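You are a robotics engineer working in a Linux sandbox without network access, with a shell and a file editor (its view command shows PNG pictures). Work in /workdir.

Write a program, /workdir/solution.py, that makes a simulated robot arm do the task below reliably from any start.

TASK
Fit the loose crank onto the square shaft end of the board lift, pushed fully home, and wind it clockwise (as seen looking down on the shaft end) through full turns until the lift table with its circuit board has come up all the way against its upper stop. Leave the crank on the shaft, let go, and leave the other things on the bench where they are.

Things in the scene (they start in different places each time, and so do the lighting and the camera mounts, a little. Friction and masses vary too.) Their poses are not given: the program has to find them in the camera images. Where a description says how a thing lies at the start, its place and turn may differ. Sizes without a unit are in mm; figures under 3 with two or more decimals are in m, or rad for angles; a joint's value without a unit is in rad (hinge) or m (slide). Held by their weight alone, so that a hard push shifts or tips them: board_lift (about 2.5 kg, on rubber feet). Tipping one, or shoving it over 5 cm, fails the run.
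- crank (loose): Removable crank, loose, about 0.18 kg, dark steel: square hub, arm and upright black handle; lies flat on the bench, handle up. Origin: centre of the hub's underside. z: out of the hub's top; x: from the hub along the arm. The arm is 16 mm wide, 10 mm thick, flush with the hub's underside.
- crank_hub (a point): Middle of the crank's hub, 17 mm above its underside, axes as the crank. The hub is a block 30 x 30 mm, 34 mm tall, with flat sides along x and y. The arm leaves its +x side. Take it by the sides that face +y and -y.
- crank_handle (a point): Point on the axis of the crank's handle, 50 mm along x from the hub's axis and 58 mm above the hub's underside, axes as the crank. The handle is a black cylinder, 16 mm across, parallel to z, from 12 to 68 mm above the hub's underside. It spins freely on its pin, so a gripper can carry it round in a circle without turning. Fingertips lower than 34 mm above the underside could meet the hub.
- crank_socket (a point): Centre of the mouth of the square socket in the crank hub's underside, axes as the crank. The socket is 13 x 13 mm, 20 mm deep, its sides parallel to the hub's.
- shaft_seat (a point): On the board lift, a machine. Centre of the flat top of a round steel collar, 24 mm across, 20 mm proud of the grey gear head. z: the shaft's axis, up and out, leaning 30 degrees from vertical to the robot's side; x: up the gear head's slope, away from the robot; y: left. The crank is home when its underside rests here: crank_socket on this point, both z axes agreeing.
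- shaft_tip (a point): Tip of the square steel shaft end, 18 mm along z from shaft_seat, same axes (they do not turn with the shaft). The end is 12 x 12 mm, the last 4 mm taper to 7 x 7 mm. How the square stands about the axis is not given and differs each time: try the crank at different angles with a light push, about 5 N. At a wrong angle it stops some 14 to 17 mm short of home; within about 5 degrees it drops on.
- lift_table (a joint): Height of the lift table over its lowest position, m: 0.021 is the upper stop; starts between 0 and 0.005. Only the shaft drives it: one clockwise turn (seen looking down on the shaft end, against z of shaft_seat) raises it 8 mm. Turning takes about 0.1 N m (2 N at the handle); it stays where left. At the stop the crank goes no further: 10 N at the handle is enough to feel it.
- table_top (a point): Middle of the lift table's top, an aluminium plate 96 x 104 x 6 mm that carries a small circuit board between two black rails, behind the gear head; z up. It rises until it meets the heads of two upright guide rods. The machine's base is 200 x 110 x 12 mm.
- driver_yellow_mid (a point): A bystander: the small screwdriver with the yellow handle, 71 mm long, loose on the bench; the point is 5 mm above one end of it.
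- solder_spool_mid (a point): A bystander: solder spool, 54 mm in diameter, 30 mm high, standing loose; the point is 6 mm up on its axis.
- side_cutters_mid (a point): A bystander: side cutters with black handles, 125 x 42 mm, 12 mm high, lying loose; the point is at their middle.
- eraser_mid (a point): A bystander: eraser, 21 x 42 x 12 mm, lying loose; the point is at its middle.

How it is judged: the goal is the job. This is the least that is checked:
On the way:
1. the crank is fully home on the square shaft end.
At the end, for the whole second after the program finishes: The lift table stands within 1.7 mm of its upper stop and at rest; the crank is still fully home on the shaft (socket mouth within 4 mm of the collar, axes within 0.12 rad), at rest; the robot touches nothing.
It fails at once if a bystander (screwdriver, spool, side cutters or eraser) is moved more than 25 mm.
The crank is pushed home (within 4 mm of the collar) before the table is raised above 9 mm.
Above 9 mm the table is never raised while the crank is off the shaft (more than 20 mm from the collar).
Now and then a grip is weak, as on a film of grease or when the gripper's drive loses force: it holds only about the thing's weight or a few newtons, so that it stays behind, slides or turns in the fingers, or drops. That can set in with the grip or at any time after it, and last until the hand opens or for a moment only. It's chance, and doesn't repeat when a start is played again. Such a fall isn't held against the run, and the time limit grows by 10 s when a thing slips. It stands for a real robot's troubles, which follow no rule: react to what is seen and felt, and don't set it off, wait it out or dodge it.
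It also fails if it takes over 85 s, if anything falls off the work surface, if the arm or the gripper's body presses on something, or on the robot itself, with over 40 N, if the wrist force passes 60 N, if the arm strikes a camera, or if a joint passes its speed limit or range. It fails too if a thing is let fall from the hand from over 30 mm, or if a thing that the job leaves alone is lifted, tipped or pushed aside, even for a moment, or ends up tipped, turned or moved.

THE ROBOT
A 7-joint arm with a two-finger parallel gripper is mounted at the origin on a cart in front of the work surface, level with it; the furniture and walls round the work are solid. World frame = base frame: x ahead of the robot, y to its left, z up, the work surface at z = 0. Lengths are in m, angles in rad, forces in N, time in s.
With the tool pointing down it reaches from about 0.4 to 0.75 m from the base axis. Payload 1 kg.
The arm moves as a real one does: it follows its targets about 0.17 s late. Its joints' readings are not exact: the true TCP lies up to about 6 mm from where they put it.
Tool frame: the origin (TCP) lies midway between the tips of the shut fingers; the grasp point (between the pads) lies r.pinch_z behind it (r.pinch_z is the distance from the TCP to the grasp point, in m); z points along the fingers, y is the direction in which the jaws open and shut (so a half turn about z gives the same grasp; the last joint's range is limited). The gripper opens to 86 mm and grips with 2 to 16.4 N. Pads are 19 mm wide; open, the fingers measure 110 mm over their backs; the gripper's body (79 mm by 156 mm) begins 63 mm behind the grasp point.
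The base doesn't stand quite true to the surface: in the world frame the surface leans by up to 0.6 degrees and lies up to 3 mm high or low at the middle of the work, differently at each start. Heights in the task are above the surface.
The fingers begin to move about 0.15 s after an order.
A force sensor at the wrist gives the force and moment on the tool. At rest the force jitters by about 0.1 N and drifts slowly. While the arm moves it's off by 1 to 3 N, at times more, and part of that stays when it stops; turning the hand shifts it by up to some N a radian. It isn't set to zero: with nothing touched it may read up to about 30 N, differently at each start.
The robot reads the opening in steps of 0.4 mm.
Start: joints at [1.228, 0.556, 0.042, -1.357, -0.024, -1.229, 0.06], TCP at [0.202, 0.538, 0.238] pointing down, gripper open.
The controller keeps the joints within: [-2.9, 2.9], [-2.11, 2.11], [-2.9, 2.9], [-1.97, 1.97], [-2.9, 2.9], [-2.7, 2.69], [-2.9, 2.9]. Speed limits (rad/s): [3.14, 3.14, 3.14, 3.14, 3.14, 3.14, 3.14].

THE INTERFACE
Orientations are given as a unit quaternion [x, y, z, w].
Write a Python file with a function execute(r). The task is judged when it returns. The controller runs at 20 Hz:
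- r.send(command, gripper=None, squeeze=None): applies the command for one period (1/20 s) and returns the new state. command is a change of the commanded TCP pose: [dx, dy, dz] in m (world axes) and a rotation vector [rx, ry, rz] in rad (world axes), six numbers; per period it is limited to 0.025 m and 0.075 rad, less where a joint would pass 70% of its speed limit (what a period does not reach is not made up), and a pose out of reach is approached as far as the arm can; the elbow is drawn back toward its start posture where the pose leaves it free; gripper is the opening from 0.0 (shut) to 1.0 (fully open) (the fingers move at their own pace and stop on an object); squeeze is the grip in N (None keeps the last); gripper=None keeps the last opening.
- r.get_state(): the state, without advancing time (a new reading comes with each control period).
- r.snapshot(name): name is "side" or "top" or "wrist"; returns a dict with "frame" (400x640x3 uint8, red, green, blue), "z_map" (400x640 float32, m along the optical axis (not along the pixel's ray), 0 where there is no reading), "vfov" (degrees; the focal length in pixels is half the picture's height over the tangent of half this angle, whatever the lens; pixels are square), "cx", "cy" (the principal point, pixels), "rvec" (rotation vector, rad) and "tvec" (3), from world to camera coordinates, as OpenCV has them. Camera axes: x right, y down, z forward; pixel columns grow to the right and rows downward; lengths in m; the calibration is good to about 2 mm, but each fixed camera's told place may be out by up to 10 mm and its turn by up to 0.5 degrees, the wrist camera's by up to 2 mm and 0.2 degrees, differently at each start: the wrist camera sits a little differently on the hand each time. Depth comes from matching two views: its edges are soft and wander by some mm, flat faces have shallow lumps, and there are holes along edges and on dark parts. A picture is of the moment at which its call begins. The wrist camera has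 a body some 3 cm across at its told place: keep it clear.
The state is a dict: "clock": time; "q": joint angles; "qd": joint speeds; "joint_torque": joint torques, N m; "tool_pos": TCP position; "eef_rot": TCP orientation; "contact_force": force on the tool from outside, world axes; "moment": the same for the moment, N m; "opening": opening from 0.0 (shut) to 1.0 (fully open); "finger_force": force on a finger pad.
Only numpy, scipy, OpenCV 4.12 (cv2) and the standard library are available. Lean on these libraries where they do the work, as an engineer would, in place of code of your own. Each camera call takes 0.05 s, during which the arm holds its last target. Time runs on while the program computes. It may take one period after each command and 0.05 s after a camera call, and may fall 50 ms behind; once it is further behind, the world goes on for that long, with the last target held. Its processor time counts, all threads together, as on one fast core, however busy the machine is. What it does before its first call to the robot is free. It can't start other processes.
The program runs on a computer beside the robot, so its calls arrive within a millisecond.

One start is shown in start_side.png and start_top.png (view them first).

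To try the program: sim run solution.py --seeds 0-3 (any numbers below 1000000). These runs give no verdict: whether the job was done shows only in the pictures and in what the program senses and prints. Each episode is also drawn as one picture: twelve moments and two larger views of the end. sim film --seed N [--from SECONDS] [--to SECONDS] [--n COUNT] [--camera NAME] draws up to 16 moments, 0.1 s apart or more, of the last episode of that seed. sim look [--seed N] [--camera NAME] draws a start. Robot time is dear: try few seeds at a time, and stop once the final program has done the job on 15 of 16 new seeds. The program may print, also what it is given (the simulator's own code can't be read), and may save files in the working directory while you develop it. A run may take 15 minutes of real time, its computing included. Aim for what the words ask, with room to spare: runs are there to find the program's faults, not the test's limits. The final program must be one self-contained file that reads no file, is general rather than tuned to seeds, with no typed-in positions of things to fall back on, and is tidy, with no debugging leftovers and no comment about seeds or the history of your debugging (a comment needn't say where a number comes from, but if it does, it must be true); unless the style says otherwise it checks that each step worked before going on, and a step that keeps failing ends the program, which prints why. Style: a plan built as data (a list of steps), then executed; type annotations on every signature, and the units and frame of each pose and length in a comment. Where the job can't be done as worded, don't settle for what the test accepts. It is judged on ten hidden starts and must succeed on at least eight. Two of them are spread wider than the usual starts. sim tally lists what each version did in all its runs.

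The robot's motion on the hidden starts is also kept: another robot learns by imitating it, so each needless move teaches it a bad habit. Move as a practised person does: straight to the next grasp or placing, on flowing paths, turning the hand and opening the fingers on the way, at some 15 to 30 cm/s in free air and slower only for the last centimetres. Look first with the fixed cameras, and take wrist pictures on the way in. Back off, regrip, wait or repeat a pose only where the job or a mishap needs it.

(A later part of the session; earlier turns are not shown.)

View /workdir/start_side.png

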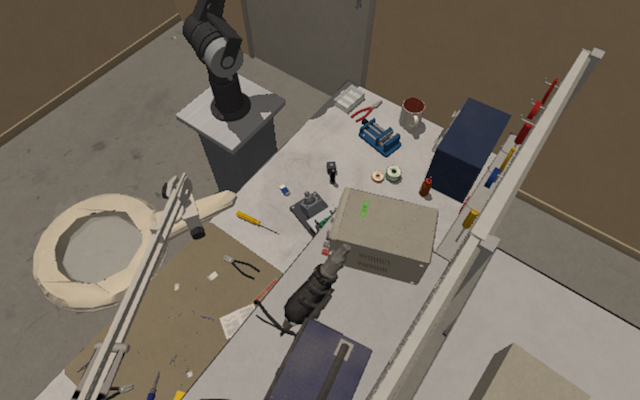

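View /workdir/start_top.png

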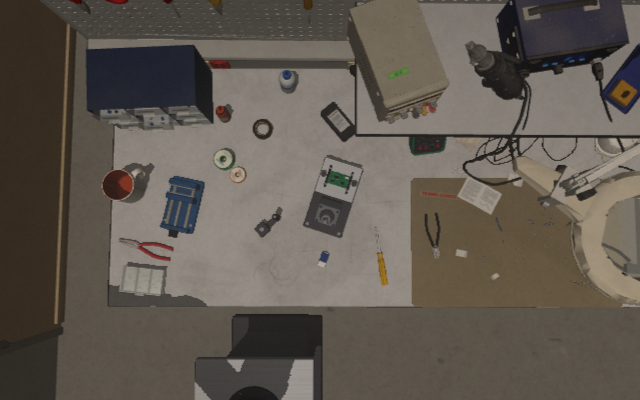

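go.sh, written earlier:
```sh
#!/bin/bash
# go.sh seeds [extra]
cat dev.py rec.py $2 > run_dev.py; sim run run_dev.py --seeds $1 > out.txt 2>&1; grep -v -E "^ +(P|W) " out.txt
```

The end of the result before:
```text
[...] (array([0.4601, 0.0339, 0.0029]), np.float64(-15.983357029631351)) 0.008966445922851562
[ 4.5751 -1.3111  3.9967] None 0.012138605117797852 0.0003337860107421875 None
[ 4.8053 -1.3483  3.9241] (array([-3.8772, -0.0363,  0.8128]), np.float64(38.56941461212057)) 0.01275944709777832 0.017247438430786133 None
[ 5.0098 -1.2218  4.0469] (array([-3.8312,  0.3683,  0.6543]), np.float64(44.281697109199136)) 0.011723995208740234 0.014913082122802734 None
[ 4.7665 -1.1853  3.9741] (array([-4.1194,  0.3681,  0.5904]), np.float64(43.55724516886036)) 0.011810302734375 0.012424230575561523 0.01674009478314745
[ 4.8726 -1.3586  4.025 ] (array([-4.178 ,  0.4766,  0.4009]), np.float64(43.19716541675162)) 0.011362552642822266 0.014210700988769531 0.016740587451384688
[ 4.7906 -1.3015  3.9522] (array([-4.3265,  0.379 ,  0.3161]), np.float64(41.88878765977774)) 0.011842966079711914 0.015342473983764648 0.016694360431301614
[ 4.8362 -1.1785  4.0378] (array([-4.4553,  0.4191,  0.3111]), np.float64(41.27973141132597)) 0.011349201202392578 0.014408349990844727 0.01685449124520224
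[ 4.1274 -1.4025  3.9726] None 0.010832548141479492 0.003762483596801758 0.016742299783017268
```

```bash
cd /workdir; ./go.sh 2; grep -E "^ +(P|W) " out.txt
```

```text
seed 2: ran (23.5 s, 0.15 s of it while the program computed)
  peaks (forces smoothed over 0.04 s; joint_speed as a share of its limit): {'wrist_N': 11.4, 'joint_speed': 0.23}
  printed:
    survey [ 0.598 -0.225  0.005] -16.34712762979734 [0.465 0.042 0.007] -16.009199314888978 0.1528150171496587
    crank seen [-0.004 -0.007 -0.004] -0.93339566807875
    grip 5.55 [ 1.366 -1.462  3.565] [ 0.    -1.319 -0.   ]
    shaft 5.55 [-5.047 -1.264  3.564] 44.99132512288111 False [-29.753  86.43   68.418]
    grip 6.6 [-0.219  0.078 -0.036] [-0.     0.062 -0.   ]
    shaft 6.6 [-1.077  0.734 -0.135] 38.835005745713474 True [11.921 13.521 46.049]
    push 7.8
    mounted 10.8 [ 0.341 -0.445 -0.158] 0.4530066959969556 -2.8838447095588062 0.016697322997864847
    wind 11.6 751.379534903918
    stop 21.0 -66.64810681744167
    mounted 22.15 [ 1.762 -0.775  0.49 ] 3.2991785280519403 12.38791177290512 None
    done: the table is at its stop and the crank is home
    saved data/r4354569781.pkl
seed 2 drawn, picture: /workdir/pics/film_9_2.png
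1 run
      P 7.8 [ 0.  -0.  19.1] [-1.4  1.7 20.3] [0. 0. 0.]
      P 7.85 [ 0.  -0.  18.8] [-1.9  1.6 19.5] [-0.1 -0.3 -0.2]
      P 7.9 [ 0.  -0.  18.4] [-2.2  1.5 19. ] [-0.2 -0.4 -0. ]
      P 7.95 [ 0.  -0.  18.1] [-2.4  1.4 18.5] [ 0.1 -0.2 -0. ]
      P 8.0 [ 0.  -0.  17.7] [-2.5  1.3 18.2] [ 0.5 -0.1  0. ]
      P 8.05 [ 0.  -0.  17.4] [-2.7  1.2 17.8] [0.4 0.1 0.1]
      P 8.1 [ 0. -0. 17.] [-2.8  1.1 17.5] [ 0.6 -0.2  0.5]
      P 8.15 [ 0.  -0.  16.7] [-2.3  0.9 17.2] [ 0.4 -0.2  0. ]
      P 8.2 [ 0.  -0.  16.3] [-1.6  0.7 16.8] [ 0.4 -0.1  0. ]
      P 8.25 [ 0. -0. 16.] [-0.9  0.6 16.5] [ 0.1  0.2 -0. ]
      P 8.3 [ 0.  -0.  15.6] [-0.5  0.5 16.2] [0.1 0.2 0.1]
      P 8.35 [ 0.  -0.  15.3] [-0.2  0.3 15.9] [ 0.2  0.1 -0. ]
      P 8.4 [ 0.  -0.  14.9] [ 0.1  0.2 15.5] [ 0.3  0.1 -0.2]
      P 8.45 [ 0.  -0.  14.6] [ 0.3  0.2 15.2] [ 0.5 -0.1 -0.5]
      P 8.5 [ 0.  -0.  14.2] [ 0.4  0.1 14.9] [ 0.4 -0.1 -0.4]
      P 8.55 [ 0.  -0.  13.9] [ 0.5  0.1 14.6] [ 0.3  0.1 -0.4]
      P 8.6 [ 0.  -0.  13.5] [ 0.5  0.  14.3] [ 0.2 -0.2 -0.3]
      P 8.65 [ 0.  -0.  13.2] [ 0.4 -0.1 14. ] [ 0.2 -0.3 -0. ]
      P 8.7 [ 0.  -0.  12.8] [ 0.4 -0.2 13.6] [ 0.1 -0.4 -0.2]
      P 8.75 [ 0.  -0.  12.5] [ 0.4 -0.2 13.3] [-0.1 -0.3 -0.4]
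      P 8.8 [ 0.  -0.  11.2] [ 0.4 -0.3 13. ] [-0.  -0.5 -0.1]
      P 8.85 [ 0. -0. 10.] [ 0.4 -0.3 12.5] [-0.2 -0.5  0.2]
      P 8.9 [ 0.  -0.   8.7] [ 0.4 -0.3 11.8] [-0.1 -0.2 -0. ]
      P 8.95 [ 0.  -0.   7.5] [ 0.4 -0.3 10.9] [-0.5 -0.5 -0.1]
      P 9.0 [ 0.  -0.   6.2] [ 0.3 -0.2  9.7] [-0.6 -0.5  0.3]
      P 9.05 [ 0. -0.  5.] [ 0.3 -0.2  8.6] [-0.2 -0.7  0.1]
      P 9.1 [ 0.  -0.   3.7] [ 0.3 -0.2  7.4] [-0.4 -0.5  0.2]
      P 9.15 [ 0.  -0.   2.7] [ 0.2 -0.2  6.2] [-0.2 -1.  -0.3]
      P 9.2 [ 0. -0.  2.] [ 0.2 -0.1  5. ] [-0.6 -0.5 -0.5]
      P 9.25 [ 0.  -0.   1.5] [ 0.2 -0.1  3.9] [-0.4 -0.4 -0.2]
      P 9.3 [ 0.  -0.   1.1] [ 0.1 -0.   3.1] [-0.3 -0.8 -0.2]
      P 9.35 [ 0.  -0.   0.8] [ 0.2 -0.   2.4] [-0.2 -0.4  0. ]
      P 9.4 [ 0.  -0.   0.4] [ 0.1 -0.   1.8] [-0.5 -0.5  0.3]
      P 9.45 [ 0.  -0.   0.1] [ 0.1 -0.   1.4] [-0.6 -0.7  0.1]
      P 9.5 [ 0.  -0.  -0.3] [ 0.2 -0.1  1. ] [-0.6 -0.9  0. ]
      P 9.55 [ 0.  -0.  -0.6] [ 0.2 -0.1  0.6] [-0.7 -0.8  0.2]
      P 9.6 [ 0. -0. -1.] [ 0.2 -0.   0.2] [-0.7 -1.2  0.1]
      P 9.65 [ 0.  -0.  -1.3] [ 0.2 -0.   0.1] [-0.5 -1.   3. ]
      P 9.7 [ 0.  -0.  -1.1] [0.2 0.  0. ] [-0.4 -0.9  5.1]
      W 11.6 751 0.0 50.5 55.5 [0.1 0.4 0.3] 15.5 -1.6
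      W 11.65 751 0.25 50.6 55.4 [0.3 0.5 1.1] 15.5 -1.6
      W 11.7 749 0.5 50.8 55.2 [0.4 0.1 1.4] 15.5 -1.6
      W 11.75 747 0.75 51.0 55.1 [ 0.7 -0.2  1.8] 15.5 -1.6
      W 11.8 744 1.0 51.2 54.8 [1.3 0.2 3.4] 15.5 -1.6
      W 11.85 741 1.25 51.3 54.6 [2.6 1.2 4.5] 15.5 -1.6
      W 11.9 736 1.5 51.4 54.4 [2.5 1.6 6.3] 15.5 -1.61
      W 11.95 731 1.75 51.4 54.4 [2.8 1.1 6. ] 15.5 -1.61
      W 12.0 726 2.0 51.4 54.3 [2.3 1.2 5.6] 15.5 -1.62
      W 12.05 719 2.25 51.3 54.3 [2.5 0.7 5.1] 15.5 -1.63
      W 12.1 712 2.5 51.3 54.2 [ 2.1 -0.1  4.8] 15.5 -1.64
      W 12.15 704 2.75 51.2 54.2 [ 2.6 -0.9  4.4] 15.5 -1.65
      W 12.2 696 3.0 51.4 54.2 [ 3.5 -1.1  3.4] 15.9 -1.66
      W 12.25 686 3.2 51.4 54.0 [ 3.  -1.6  3.6] 15.9 -1.67
      W 12.3 677 3.2 51.2 54.0 [ 3.  -0.7  6.6] 15.9 -1.69
      W 12.35 668 3.2 50.9 54.0 [3.  0.1 8.9] 15.9 -1.71
      W 12.4 659 3.2 50.6 54.1 [ 2.5 -0.3  9.4] 15.9 -1.73
      W 12.45 650 3.2 50.5 54.2 [3.1 0.4 8.7] 15.9 -1.75
      W 12.5 641 3.2 50.4 54.3 [4.1 1.6 7.1] 15.9 -1.77
      W 12.55 631 3.2 50.3 54.2 [3.8 1.8 5.8] 15.9 -1.79
      W 12.6 622 3.2 50.2 54.2 [3.4 2.8 5.6] 15.5 -1.8
      W 12.65 613 3.2 50.1 54.3 [3.3 1.5 5.5] 15.5 -1.82
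      W 12.7 604 3.2 50.2 54.4 [3.6 1.3 5.1] 15.5 -1.83
      W 12.75 595 3.2 50.2 54.5 [2.  0.6 4.7] 15.5 -1.84
      W 12.8 586 3.2 50.2 54.5 [1.7 1.5 5. ] 15.5 -1.84
      W 12.85 576 3.2 50.4 54.4 [1.1 0.6 5.4] 15.5 -1.84
      W 12.9 567 3.2 50.7 54.4 [2.9 0.5 4.1] 15.5 -1.83
      W 12.95 558 3.2 50.5 54.8 [ 3.  -0.5  2.6] 15.5 -1.82
      W 13.0 549 3.2 50.1 55.4 [3.3 1.  1.1] 15.5 -1.81
      W 13.05 540 3.2 49.8 56.0 [ 1.9  2.1 -0.2] 15.5 -1.79
      W 13.1 531 3.2 49.8 56.4 [ 1.4  3.  -1.6] 15.5 -1.77
      W 13.15 521 3.2 49.8 56.6 [ 1.5  3.5 -1.2] 15.5 -1.75
      W 13.2 512 3.2 49.7 56.9 [ 3.   4.5 -1.3] 15.5 -1.73
      W 13.25 503 3.2 50.0 56.7 [3.  6.  0.8] 15.5 -1.71
      W 13.3 494 3.2 50.5 56.6 [3.1 3.6 0.7] 15.5 -1.68
      W 13.35 485 3.2 50.7 56.5 [ 2.6  2.9 -0.3] 15.5 -1.66
      W 13.4 476 3.2 50.8 56.5 [2.  2.9 0.8] 15.5 -1.63
      W 13.45 466 3.2 50.9 56.5 [2.4 2.3 1.8] 15.5 -1.61
      W 13.5 457 3.2 50.9 56.5 [2.1 3.  1.9] 15.5 -1.59
      W 13.55 448 3.2 50.9 56.5 [2.6 2.5 2.3] 15.5 -1.58
      W 13.6 439 3.2 50.8 56.5 [1.5 2.1 2.6] 15.5 -1.56
      W 13.65 430 3.2 50.7 56.4 [1.7 3.8 3.5] 15.5 -1.55
      W 13.7 420 3.2 50.6 56.3 [1.3 3.1 3.3] 15.5 -1.54
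      W 13.75 411 3.2 50.5 56.3 [1.5 3.1 2.6] 15.5 -1.54
      W 13.8 402 3.2 50.4 56.3 [1.1 2.2 2.4] 15.5 -1.54
      W 13.85 393 3.2 50.4 56.2 [ 1.3  0.1 -0.3] 15.5 -1.54
      W 13.9 384 3.2 50.5 55.9 [ 2.7 -0.3  1.8] 15.5 -1.55
      W 13.95 375 3.2 50.5 55.5 [2.5 0.2 4.9] 15.5 -1.56
      W 14.0 365 3.2 50.8 54.7 [1.6 2.2 8.2] 15.9 -1.58
      W 14.05 356 3.2 51.2 54.1 [ 2.7  2.5 10. ] 15.9 -1.59
      W 14.1 347 3.2 51.1 53.9 [3.1 2.4 9.8] 15.9 -1.61
      W 14.15 338 3.2 50.9 53.9 [ 3.5  1.9 10.4] 15.9 -1.64
      W 14.2 329 3.2 50.8 53.9 [ 2.6  1.6 10.3] 15.9 -1.66
      W 14.25 320 3.2 50.8 53.8 [2.3 0.9 9.7] 15.9 -1.68
      W 14.3 310 3.2 50.9 53.7 [ 2.3 -1.4  8.4] 15.9 -1.71
      W 14.35 301 3.2 51.2 53.4 [ 2.4 -0.2  6.7] 15.9 -1.73
      W 14.4 292 3.2 51.3 53.2 [ 3.  -0.   5.6] 15.9 -1.75
      W 14.45 283 3.2 51.3 53.2 [ 2.7 -0.1  5.6] 15.9 -1.77
      W 14.5 274 3.2 51.2 53.2 [3.  0.3 4.8] 15.5 -1.79
      W 14.55 265 3.2 51.0 53.3 [2.3 1.5 4.1] 15.5 -1.81
      W 14.6 255 3.2 51.0 53.4 [2.4 1.1 4.2] 15.5 -1.82
      W 14.65 246 3.2 50.9 53.5 [2.1 1.3 3.8] 15.5 -1.83
      W 14.7 237 3.2 50.8 53.6 [2.6 0.9 3.4] 15.5 -1.83
      W 14.75 228 3.2 50.8 53.7 [2.7 1.2 3.6] 15.5 -1.84
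      W 14.8 219 3.2 50.9 53.7 [3.1 1.7 4.6] 15.5 -1.84
      W 14.85 210 3.2 51.2 53.6 [2.7 0.7 2.9] 15.5 -1.83
      W 14.9 200 3.2 51.1 54.0 [2.9 0.5 2.9] 15.5 -1.83
      W 14.95 191 3.2 50.7 54.5 [3.9 1.2 2.4] 15.5 -1.81
      W 15.0 182 3.2 50.2 55.2 [3.4 2.5 1.1] 15.5 -1.8
      W 15.05 173 3.2 49.7 55.9 [ 2.4  3.4 -0.3] 15.5 -1.78
      W 15.1 164 3.2 49.5 56.2 [3.2 6.2 0.5] 15.5 -1.76
      W 15.15 155 3.2 49.5 56.4 [2.8 6.7 0.5] 15.5 -1.74
      W 15.2 145 3.2 49.7 56.3 [3.  8.5 1.4] 15.5 -1.71
      W 15.25 136 3.2 50.2 56.1 [4.6 6.1 3.1] 15.5 -1.69
      W 15.3 127 3.2 50.5 56.0 [2.5 5.3 4.4] 15.5 -1.66
      W 15.35 118 3.2 50.6 56.0 [2.6 6.  5.6] 15.5 -1.64
      W 15.4 109 3.2 50.7 56.0 [2.  5.4 5.5] 15.5 -1.62
      W 15.45 100 3.2 50.7 56.0 [2.1 5.6 6.2] 15.5 -1.6
      W 15.5 90 3.2 50.7 56.0 [2.9 5.1 6.1] 15.5 -1.58
      W 15.55 81 3.2 50.7 56.0 [2.3 5.  5.5] 15.5 -1.56
      W 15.6 72 3.2 50.7 56.0 [1.6 4.6 5.9] 15.5 -1.55
      W 15.65 63 3.04 50.5 56.0 [2.4 5.  4.8] 15.5 -1.54
      W 15.7 55 2.78 50.4 56.0 [2.4 4.4 5.2] 15.5 -1.54
      W 15.75 48 2.51 50.2 56.0 [2.6 3.  4.3] 15.5 -1.54
      W 15.8 42 2.25 50.1 56.2 [2.6 0.8 1.9] 15.5 -1.54
      W 15.85 36 1.98 50.2 56.0 [ 2.2 -0.3  1.4] 15.5 -1.55
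      W 15.9 31 1.72 50.1 55.9 [ 3.  -0.8  1.1] 15.5 -1.55
      W 15.95 27 1.44 50.2 55.5 [3.  0.7 2.6] 15.5 -1.56
      W 16.0 24 1.17 50.4 55.2 [1.4 0.7 4.6] 15.5 -1.57
      W 16.05 21 0.88 50.5 54.8 [1.9 0.8 6.3] 15.5 -1.58
      W 16.1 20 0.58 50.7 54.4 [1.8 0.4 8.1] 15.5 -1.58
      W 16.15 19 0.35 50.9 54.1 [1.4 1.3 8.4] 15.9 -1.59
      W 16.2 18 0.35 50.9 54.1 [2.  1.  8.2] 15.9 -1.6
      W 16.25 17 0.35 50.8 54.0 [2.2 1.  8.6] 15.9 -1.6
      W 16.3 16 0.35 50.9 54.0 [2.7 0.6 8.6] 15.9 -1.6
      W 16.35 15 0.35 50.8 54.0 [2.8 0.7 8.7] 15.9 -1.61
      W 16.4 14 0.35 50.8 54.0 [2.4 0.6 8.3] 15.9 -1.61
      W 16.45 13 0.35 50.8 54.0 [2.1 0.4 8.4] 15.9 -1.61
      W 16.5 12 0.35 50.8 54.0 [2.5 0.7 8.4] 15.9 -1.61
      W 16.55 11 0.35 50.8 54.0 [2.5 0.7 8.5] 15.9 -1.62
      W 16.6 10 0.35 50.8 54.0 [2.2 0.5 8.9] 15.9 -1.62
      W 16.65 9 0.35 50.8 53.9 [2.3 0.5 8.8] 15.9 -1.62
      W 16.7 8 0.35 50.8 53.9 [2.1 0.4 9. ] 15.9 -1.62
      W 16.75 7 0.35 50.8 53.9 [2.1 0.7 9. ] 15.9 -1.63
      W 16.8 6 0.35 50.7 53.9 [1.9 0.7 8.8] 15.9 -1.63
      W 16.85 5 0.35 50.7 53.9 [2.3 0.7 8.8] 15.9 -1.63
      W 16.9 4 0.35 50.7 53.9 [2.4 0.9 9.6] 15.9 -1.64
      W 16.95 3 0.35 50.7 53.9 [2.4 0.7 9. ] 15.9 -1.64
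      W 17.0 2 0.35 50.7 53.9 [2.4 0.8 8.5] 15.9 -1.64
      W 17.05 1 0.35 50.7 53.8 [2.3 0.5 8.9] 15.9 -1.64
      W 17.1 0 0.35 50.7 53.8 [2.3 0.1 8.9] 15.9 -1.65
      W 17.15 -1 0.35 50.7 53.8 [1.8 0.6 9.1] 15.9 -1.65
      W 17.2 -2 0.35 50.7 53.8 [1.9 0.7 9.1] 15.9 -1.65
      W 17.25 -3 0.35 50.6 53.8 [2.2 0.6 9. ] 15.9 -1.65
      W 17.3 -4 0.35 50.6 53.8 [2.3 0.8 9.3] 15.9 -1.66
      W 17.35 -5 0.35 50.6 53.8 [2.1 0.4 9.4] 15.9 -1.66
      W 17.4 -7 0.35 50.6 53.8 [2.2 0.8 9.4] 15.9 -1.66
      W 17.45 -8 0.35 50.6 53.8 [2.1 0.5 8.6] 15.9 -1.66
      W 17.5 -9 0.35 50.6 53.8 [2.3 0.7 8.6] 15.9 -1.67
      W 17.55 -10 0.35 50.6 53.8 [2.3 0.4 9. ] 15.9 -1.67
      W 17.6 -11 0.35 50.6 53.8 [2.8 0.5 9. ] 15.9 -1.67
      W 17.65 -12 0.35 50.6 53.7 [2.5 0.7 9. ] 15.9 -1.68
      W 17.7 -13 0.35 50.6 53.7 [2.3 0.6 8.6] 15.9 -1.68
      W 17.75 -14 0.35 50.6 53.7 [1.9 0.6 8.5] 15.9 -1.68
      W 17.8 -15 0.35 50.6 53.7 [2.4 0.5 9. ] 15.9 -1.68
      W 17.85 -16 0.35 50.7 53.7 [2.3 0.1 9. ] 15.9 -1.69
      W 17.9 -17 0.35 50.7 53.7 [2.2 0.3 8.8] 15.9 -1.69
      W 17.95 -18 0.35 50.7 53.6 [2.2 0.  8.6] 15.9 -1.69
      W 18.0 -19 0.35 50.7 53.6 [ 2.4 -0.2  8.6] 15.9 -1.69
      W 18.05 -20 0.35 50.7 53.6 [ 2.7 -0.4  8.6] 15.9 -1.7
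      W 18.1 -21 0.35 50.8 53.6 [ 2.2 -0.9  8.3] 15.9 -1.7
      W 18.15 -22 0.35 50.8 53.5 [ 2.3 -0.8  7.9] 15.9 -1.7
      W 18.2 -23 0.35 50.8 53.5 [ 2.6 -1.   8.3] 15.9 -1.7
      W 18.25 -24 0.35 50.9 53.5 [ 2.6 -1.6  8.3] 15.9 -1.71
      W 18.3 -25 0.35 50.9 53.4 [ 2.4 -1.7  8.2] 15.9 -1.71
      W 18.35 -26 0.35 51.0 53.4 [ 2.6 -1.8  7.7] 15.9 -1.71
      W 18.4 -27 0.35 51.1 53.3 [ 2.2 -1.9  7.7] 15.9 -1.72
      W 18.45 -28 0.35 51.1 53.3 [ 2.1 -2.4  7.6] 15.9 -1.72
      W 18.5 -29 0.35 51.1 53.3 [ 1.9 -2.5  7.4] 15.9 -1.72
      W 18.55 -30 0.35 51.1 53.3 [ 1.7 -2.2  7.1] 15.9 -1.72
      W 18.6 -31 0.35 51.2 53.3 [ 2.  -2.1  7.1] 15.9 -1.73
      W 18.65 -32 0.35 51.2 53.2 [ 2.2 -2.1  7.3] 15.9 -1.73
      W 18.7 -33 0.35 51.2 53.2 [ 2.6 -1.9  7.3] 15.9 -1.73
      W 18.75 -34 0.35 51.2 53.2 [ 2.2 -2.2  7. ] 15.9 -1.73
      W 18.8 -35 0.35 51.2 53.2 [ 2.3 -2.4  7.1] 15.9 -1.74
      W 18.85 -36 0.35 51.2 53.2 [ 2.3 -2.4  6.8] 15.9 -1.74
      W 18.9 -37 0.35 51.2 53.2 [ 2.1 -2.2  6.7] 15.9 -1.74
      W 18.95 -38 0.35 51.2 53.2 [ 2.  -2.4  6.8] 15.9 -1.74
      W 19.0 -39 0.35 51.2 53.2 [ 1.9 -2.1  6.5] 15.9 -1.75
      W 19.05 -40 0.35 51.3 53.1 [ 2.  -1.4  5.8] 15.9 -1.75
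      W 19.1 -41 0.35 51.3 53.0 [ 2.2 -1.8  5.8] 15.9 -1.75
      W 19.15 -42 0.35 51.3 53.0 [ 2.3 -1.8  5.9] 15.9 -1.75
      W 19.2 -43 0.35 51.3 53.0 [ 2.1 -1.5  5.9] 15.9 -1.76
      W 19.25 -44 0.35 51.4 53.0 [ 2.4 -1.6  5.7] 15.9 -1.76
      W 19.3 -45 0.35 51.4 52.9 [ 2.4 -1.8  5.5] 15.9 -1.76
      W 19.35 -46 0.35 51.4 52.9 [ 2.4 -1.5  5.5] 15.9 -1.76
      W 19.4 -47 0.35 51.4 52.9 [ 2.3 -1.6  5.3] 15.9 -1.76
      W 19.45 -48 0.35 51.4 52.9 [ 2.2 -1.7  5.1] 15.9 -1.77
      W 19.5 -49 0.35 51.4 52.9 [ 2.4 -1.7  4.8] 15.9 -1.77
      W 19.55 -50 0.35 51.4 52.9 [ 2.2 -1.5  4.9] 15.9 -1.77
      W 19.6 -51 0.35 51.4 52.9 [ 2.4 -1.1  4.8] 15.9 -1.77
      W 19.65 -52 0.35 51.5 52.9 [ 2.4 -1.4  4.6] 15.9 -1.78
      W 19.7 -53 0.35 51.4 52.9 [ 2.3 -1.1  4.7] 15.9 -1.78
      W 19.75 -54 0.35 51.4 52.9 [ 2.3 -1.2  4.7] 15.9 -1.78
      W 19.8 -55 0.35 51.4 52.9 [ 2.5 -1.4  4.7] 15.9 -1.78
      W 19.85 -56 0.35 51.4 52.9 [ 2.5 -0.9  4.5] 15.5 -1.78
      W 19.9 -57 0.35 51.4 52.9 [ 2.  -1.   4.5] 15.5 -1.79
      W 19.95 -58 0.35 51.4 52.9 [ 2.3 -1.4  3.8] 15.5 -1.79
      W 20.0 -59 0.35 51.4 52.9 [ 2.5 -1.   4.1] 15.5 -1.79
      W 20.05 -60 0.35 51.4 52.9 [ 2.4 -1.1  4.3] 15.5 -1.79
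      W 20.1 -61 0.35 51.4 52.8 [ 2.3 -0.9  4. ] 15.5 -1.79
      W 20.15 -62 0.35 51.4 52.9 [ 2.4 -1.   3.7] 15.5 -1.8
      W 20.2 -63 0.35 51.4 52.9 [ 2.1 -1.   4. ] 15.5 -1.8
      W 20.25 -64 0.35 51.4 52.9 [ 2.3 -1.1  3.8] 15.5 -1.8
      W 20.3 -65 0.35 51.4 52.9 [ 2.5 -0.8  3.8] 15.5 -1.8
      W 20.35 -66 0.35 51.4 52.9 [ 2.8 -0.8  3.5] 15.5 -1.8
      W 20.4 -67 0.35 51.3 53.0 [ 2.5 -1.3  2.4] 15.5 -1.81
      W 20.45 -68 0.35 51.1 53.3 [ 3.5 -0.6  1.7] 15.5 -1.81
      W 20.5 -69 0.35 50.8 53.5 [ 3.6 -0.6  0.2] 15.5 -1.81
      W 20.55 -70 0.35 50.7 53.8 [ 4.6 -0.2 -1. ] 15.5 -1.81
      W 20.6 -71 0.35 50.5 54.0 [ 5.1 -0.2 -1.9] 15.5 -1.81
      W 20.65 -72 0.35 50.3 54.2 [ 5.9 -0.1 -2.5] 15.5 -1.81
      W 20.7 -73 0.35 50.2 54.5 [ 6.3  0.1 -2.8] 15.5 -1.82
      W 20.75 -74 0.35 50.2 54.5 [ 6.8  0.4 -2.6] 15.5 -1.82
      W 20.8 -75 0.35 50.1 54.5 [ 7.5  0.5 -2.6] 15.5 -1.82
      W 20.85 -76 0.35 50.1 54.6 [ 7.9  0.6 -2.2] 15.5 -1.82
      W 20.9 -77 0.35 50.1 54.7 [ 8.7  1.  -2.1] 15.5 -1.82
      W 20.95 -78 0.35 50.1 54.7 [ 8.8  0.7 -2.4] 15.5 -1.82
      W 21.0 -79 0.35 50.0 54.8 [ 9.   0.6 -2.3] 15.5 -1.82
```

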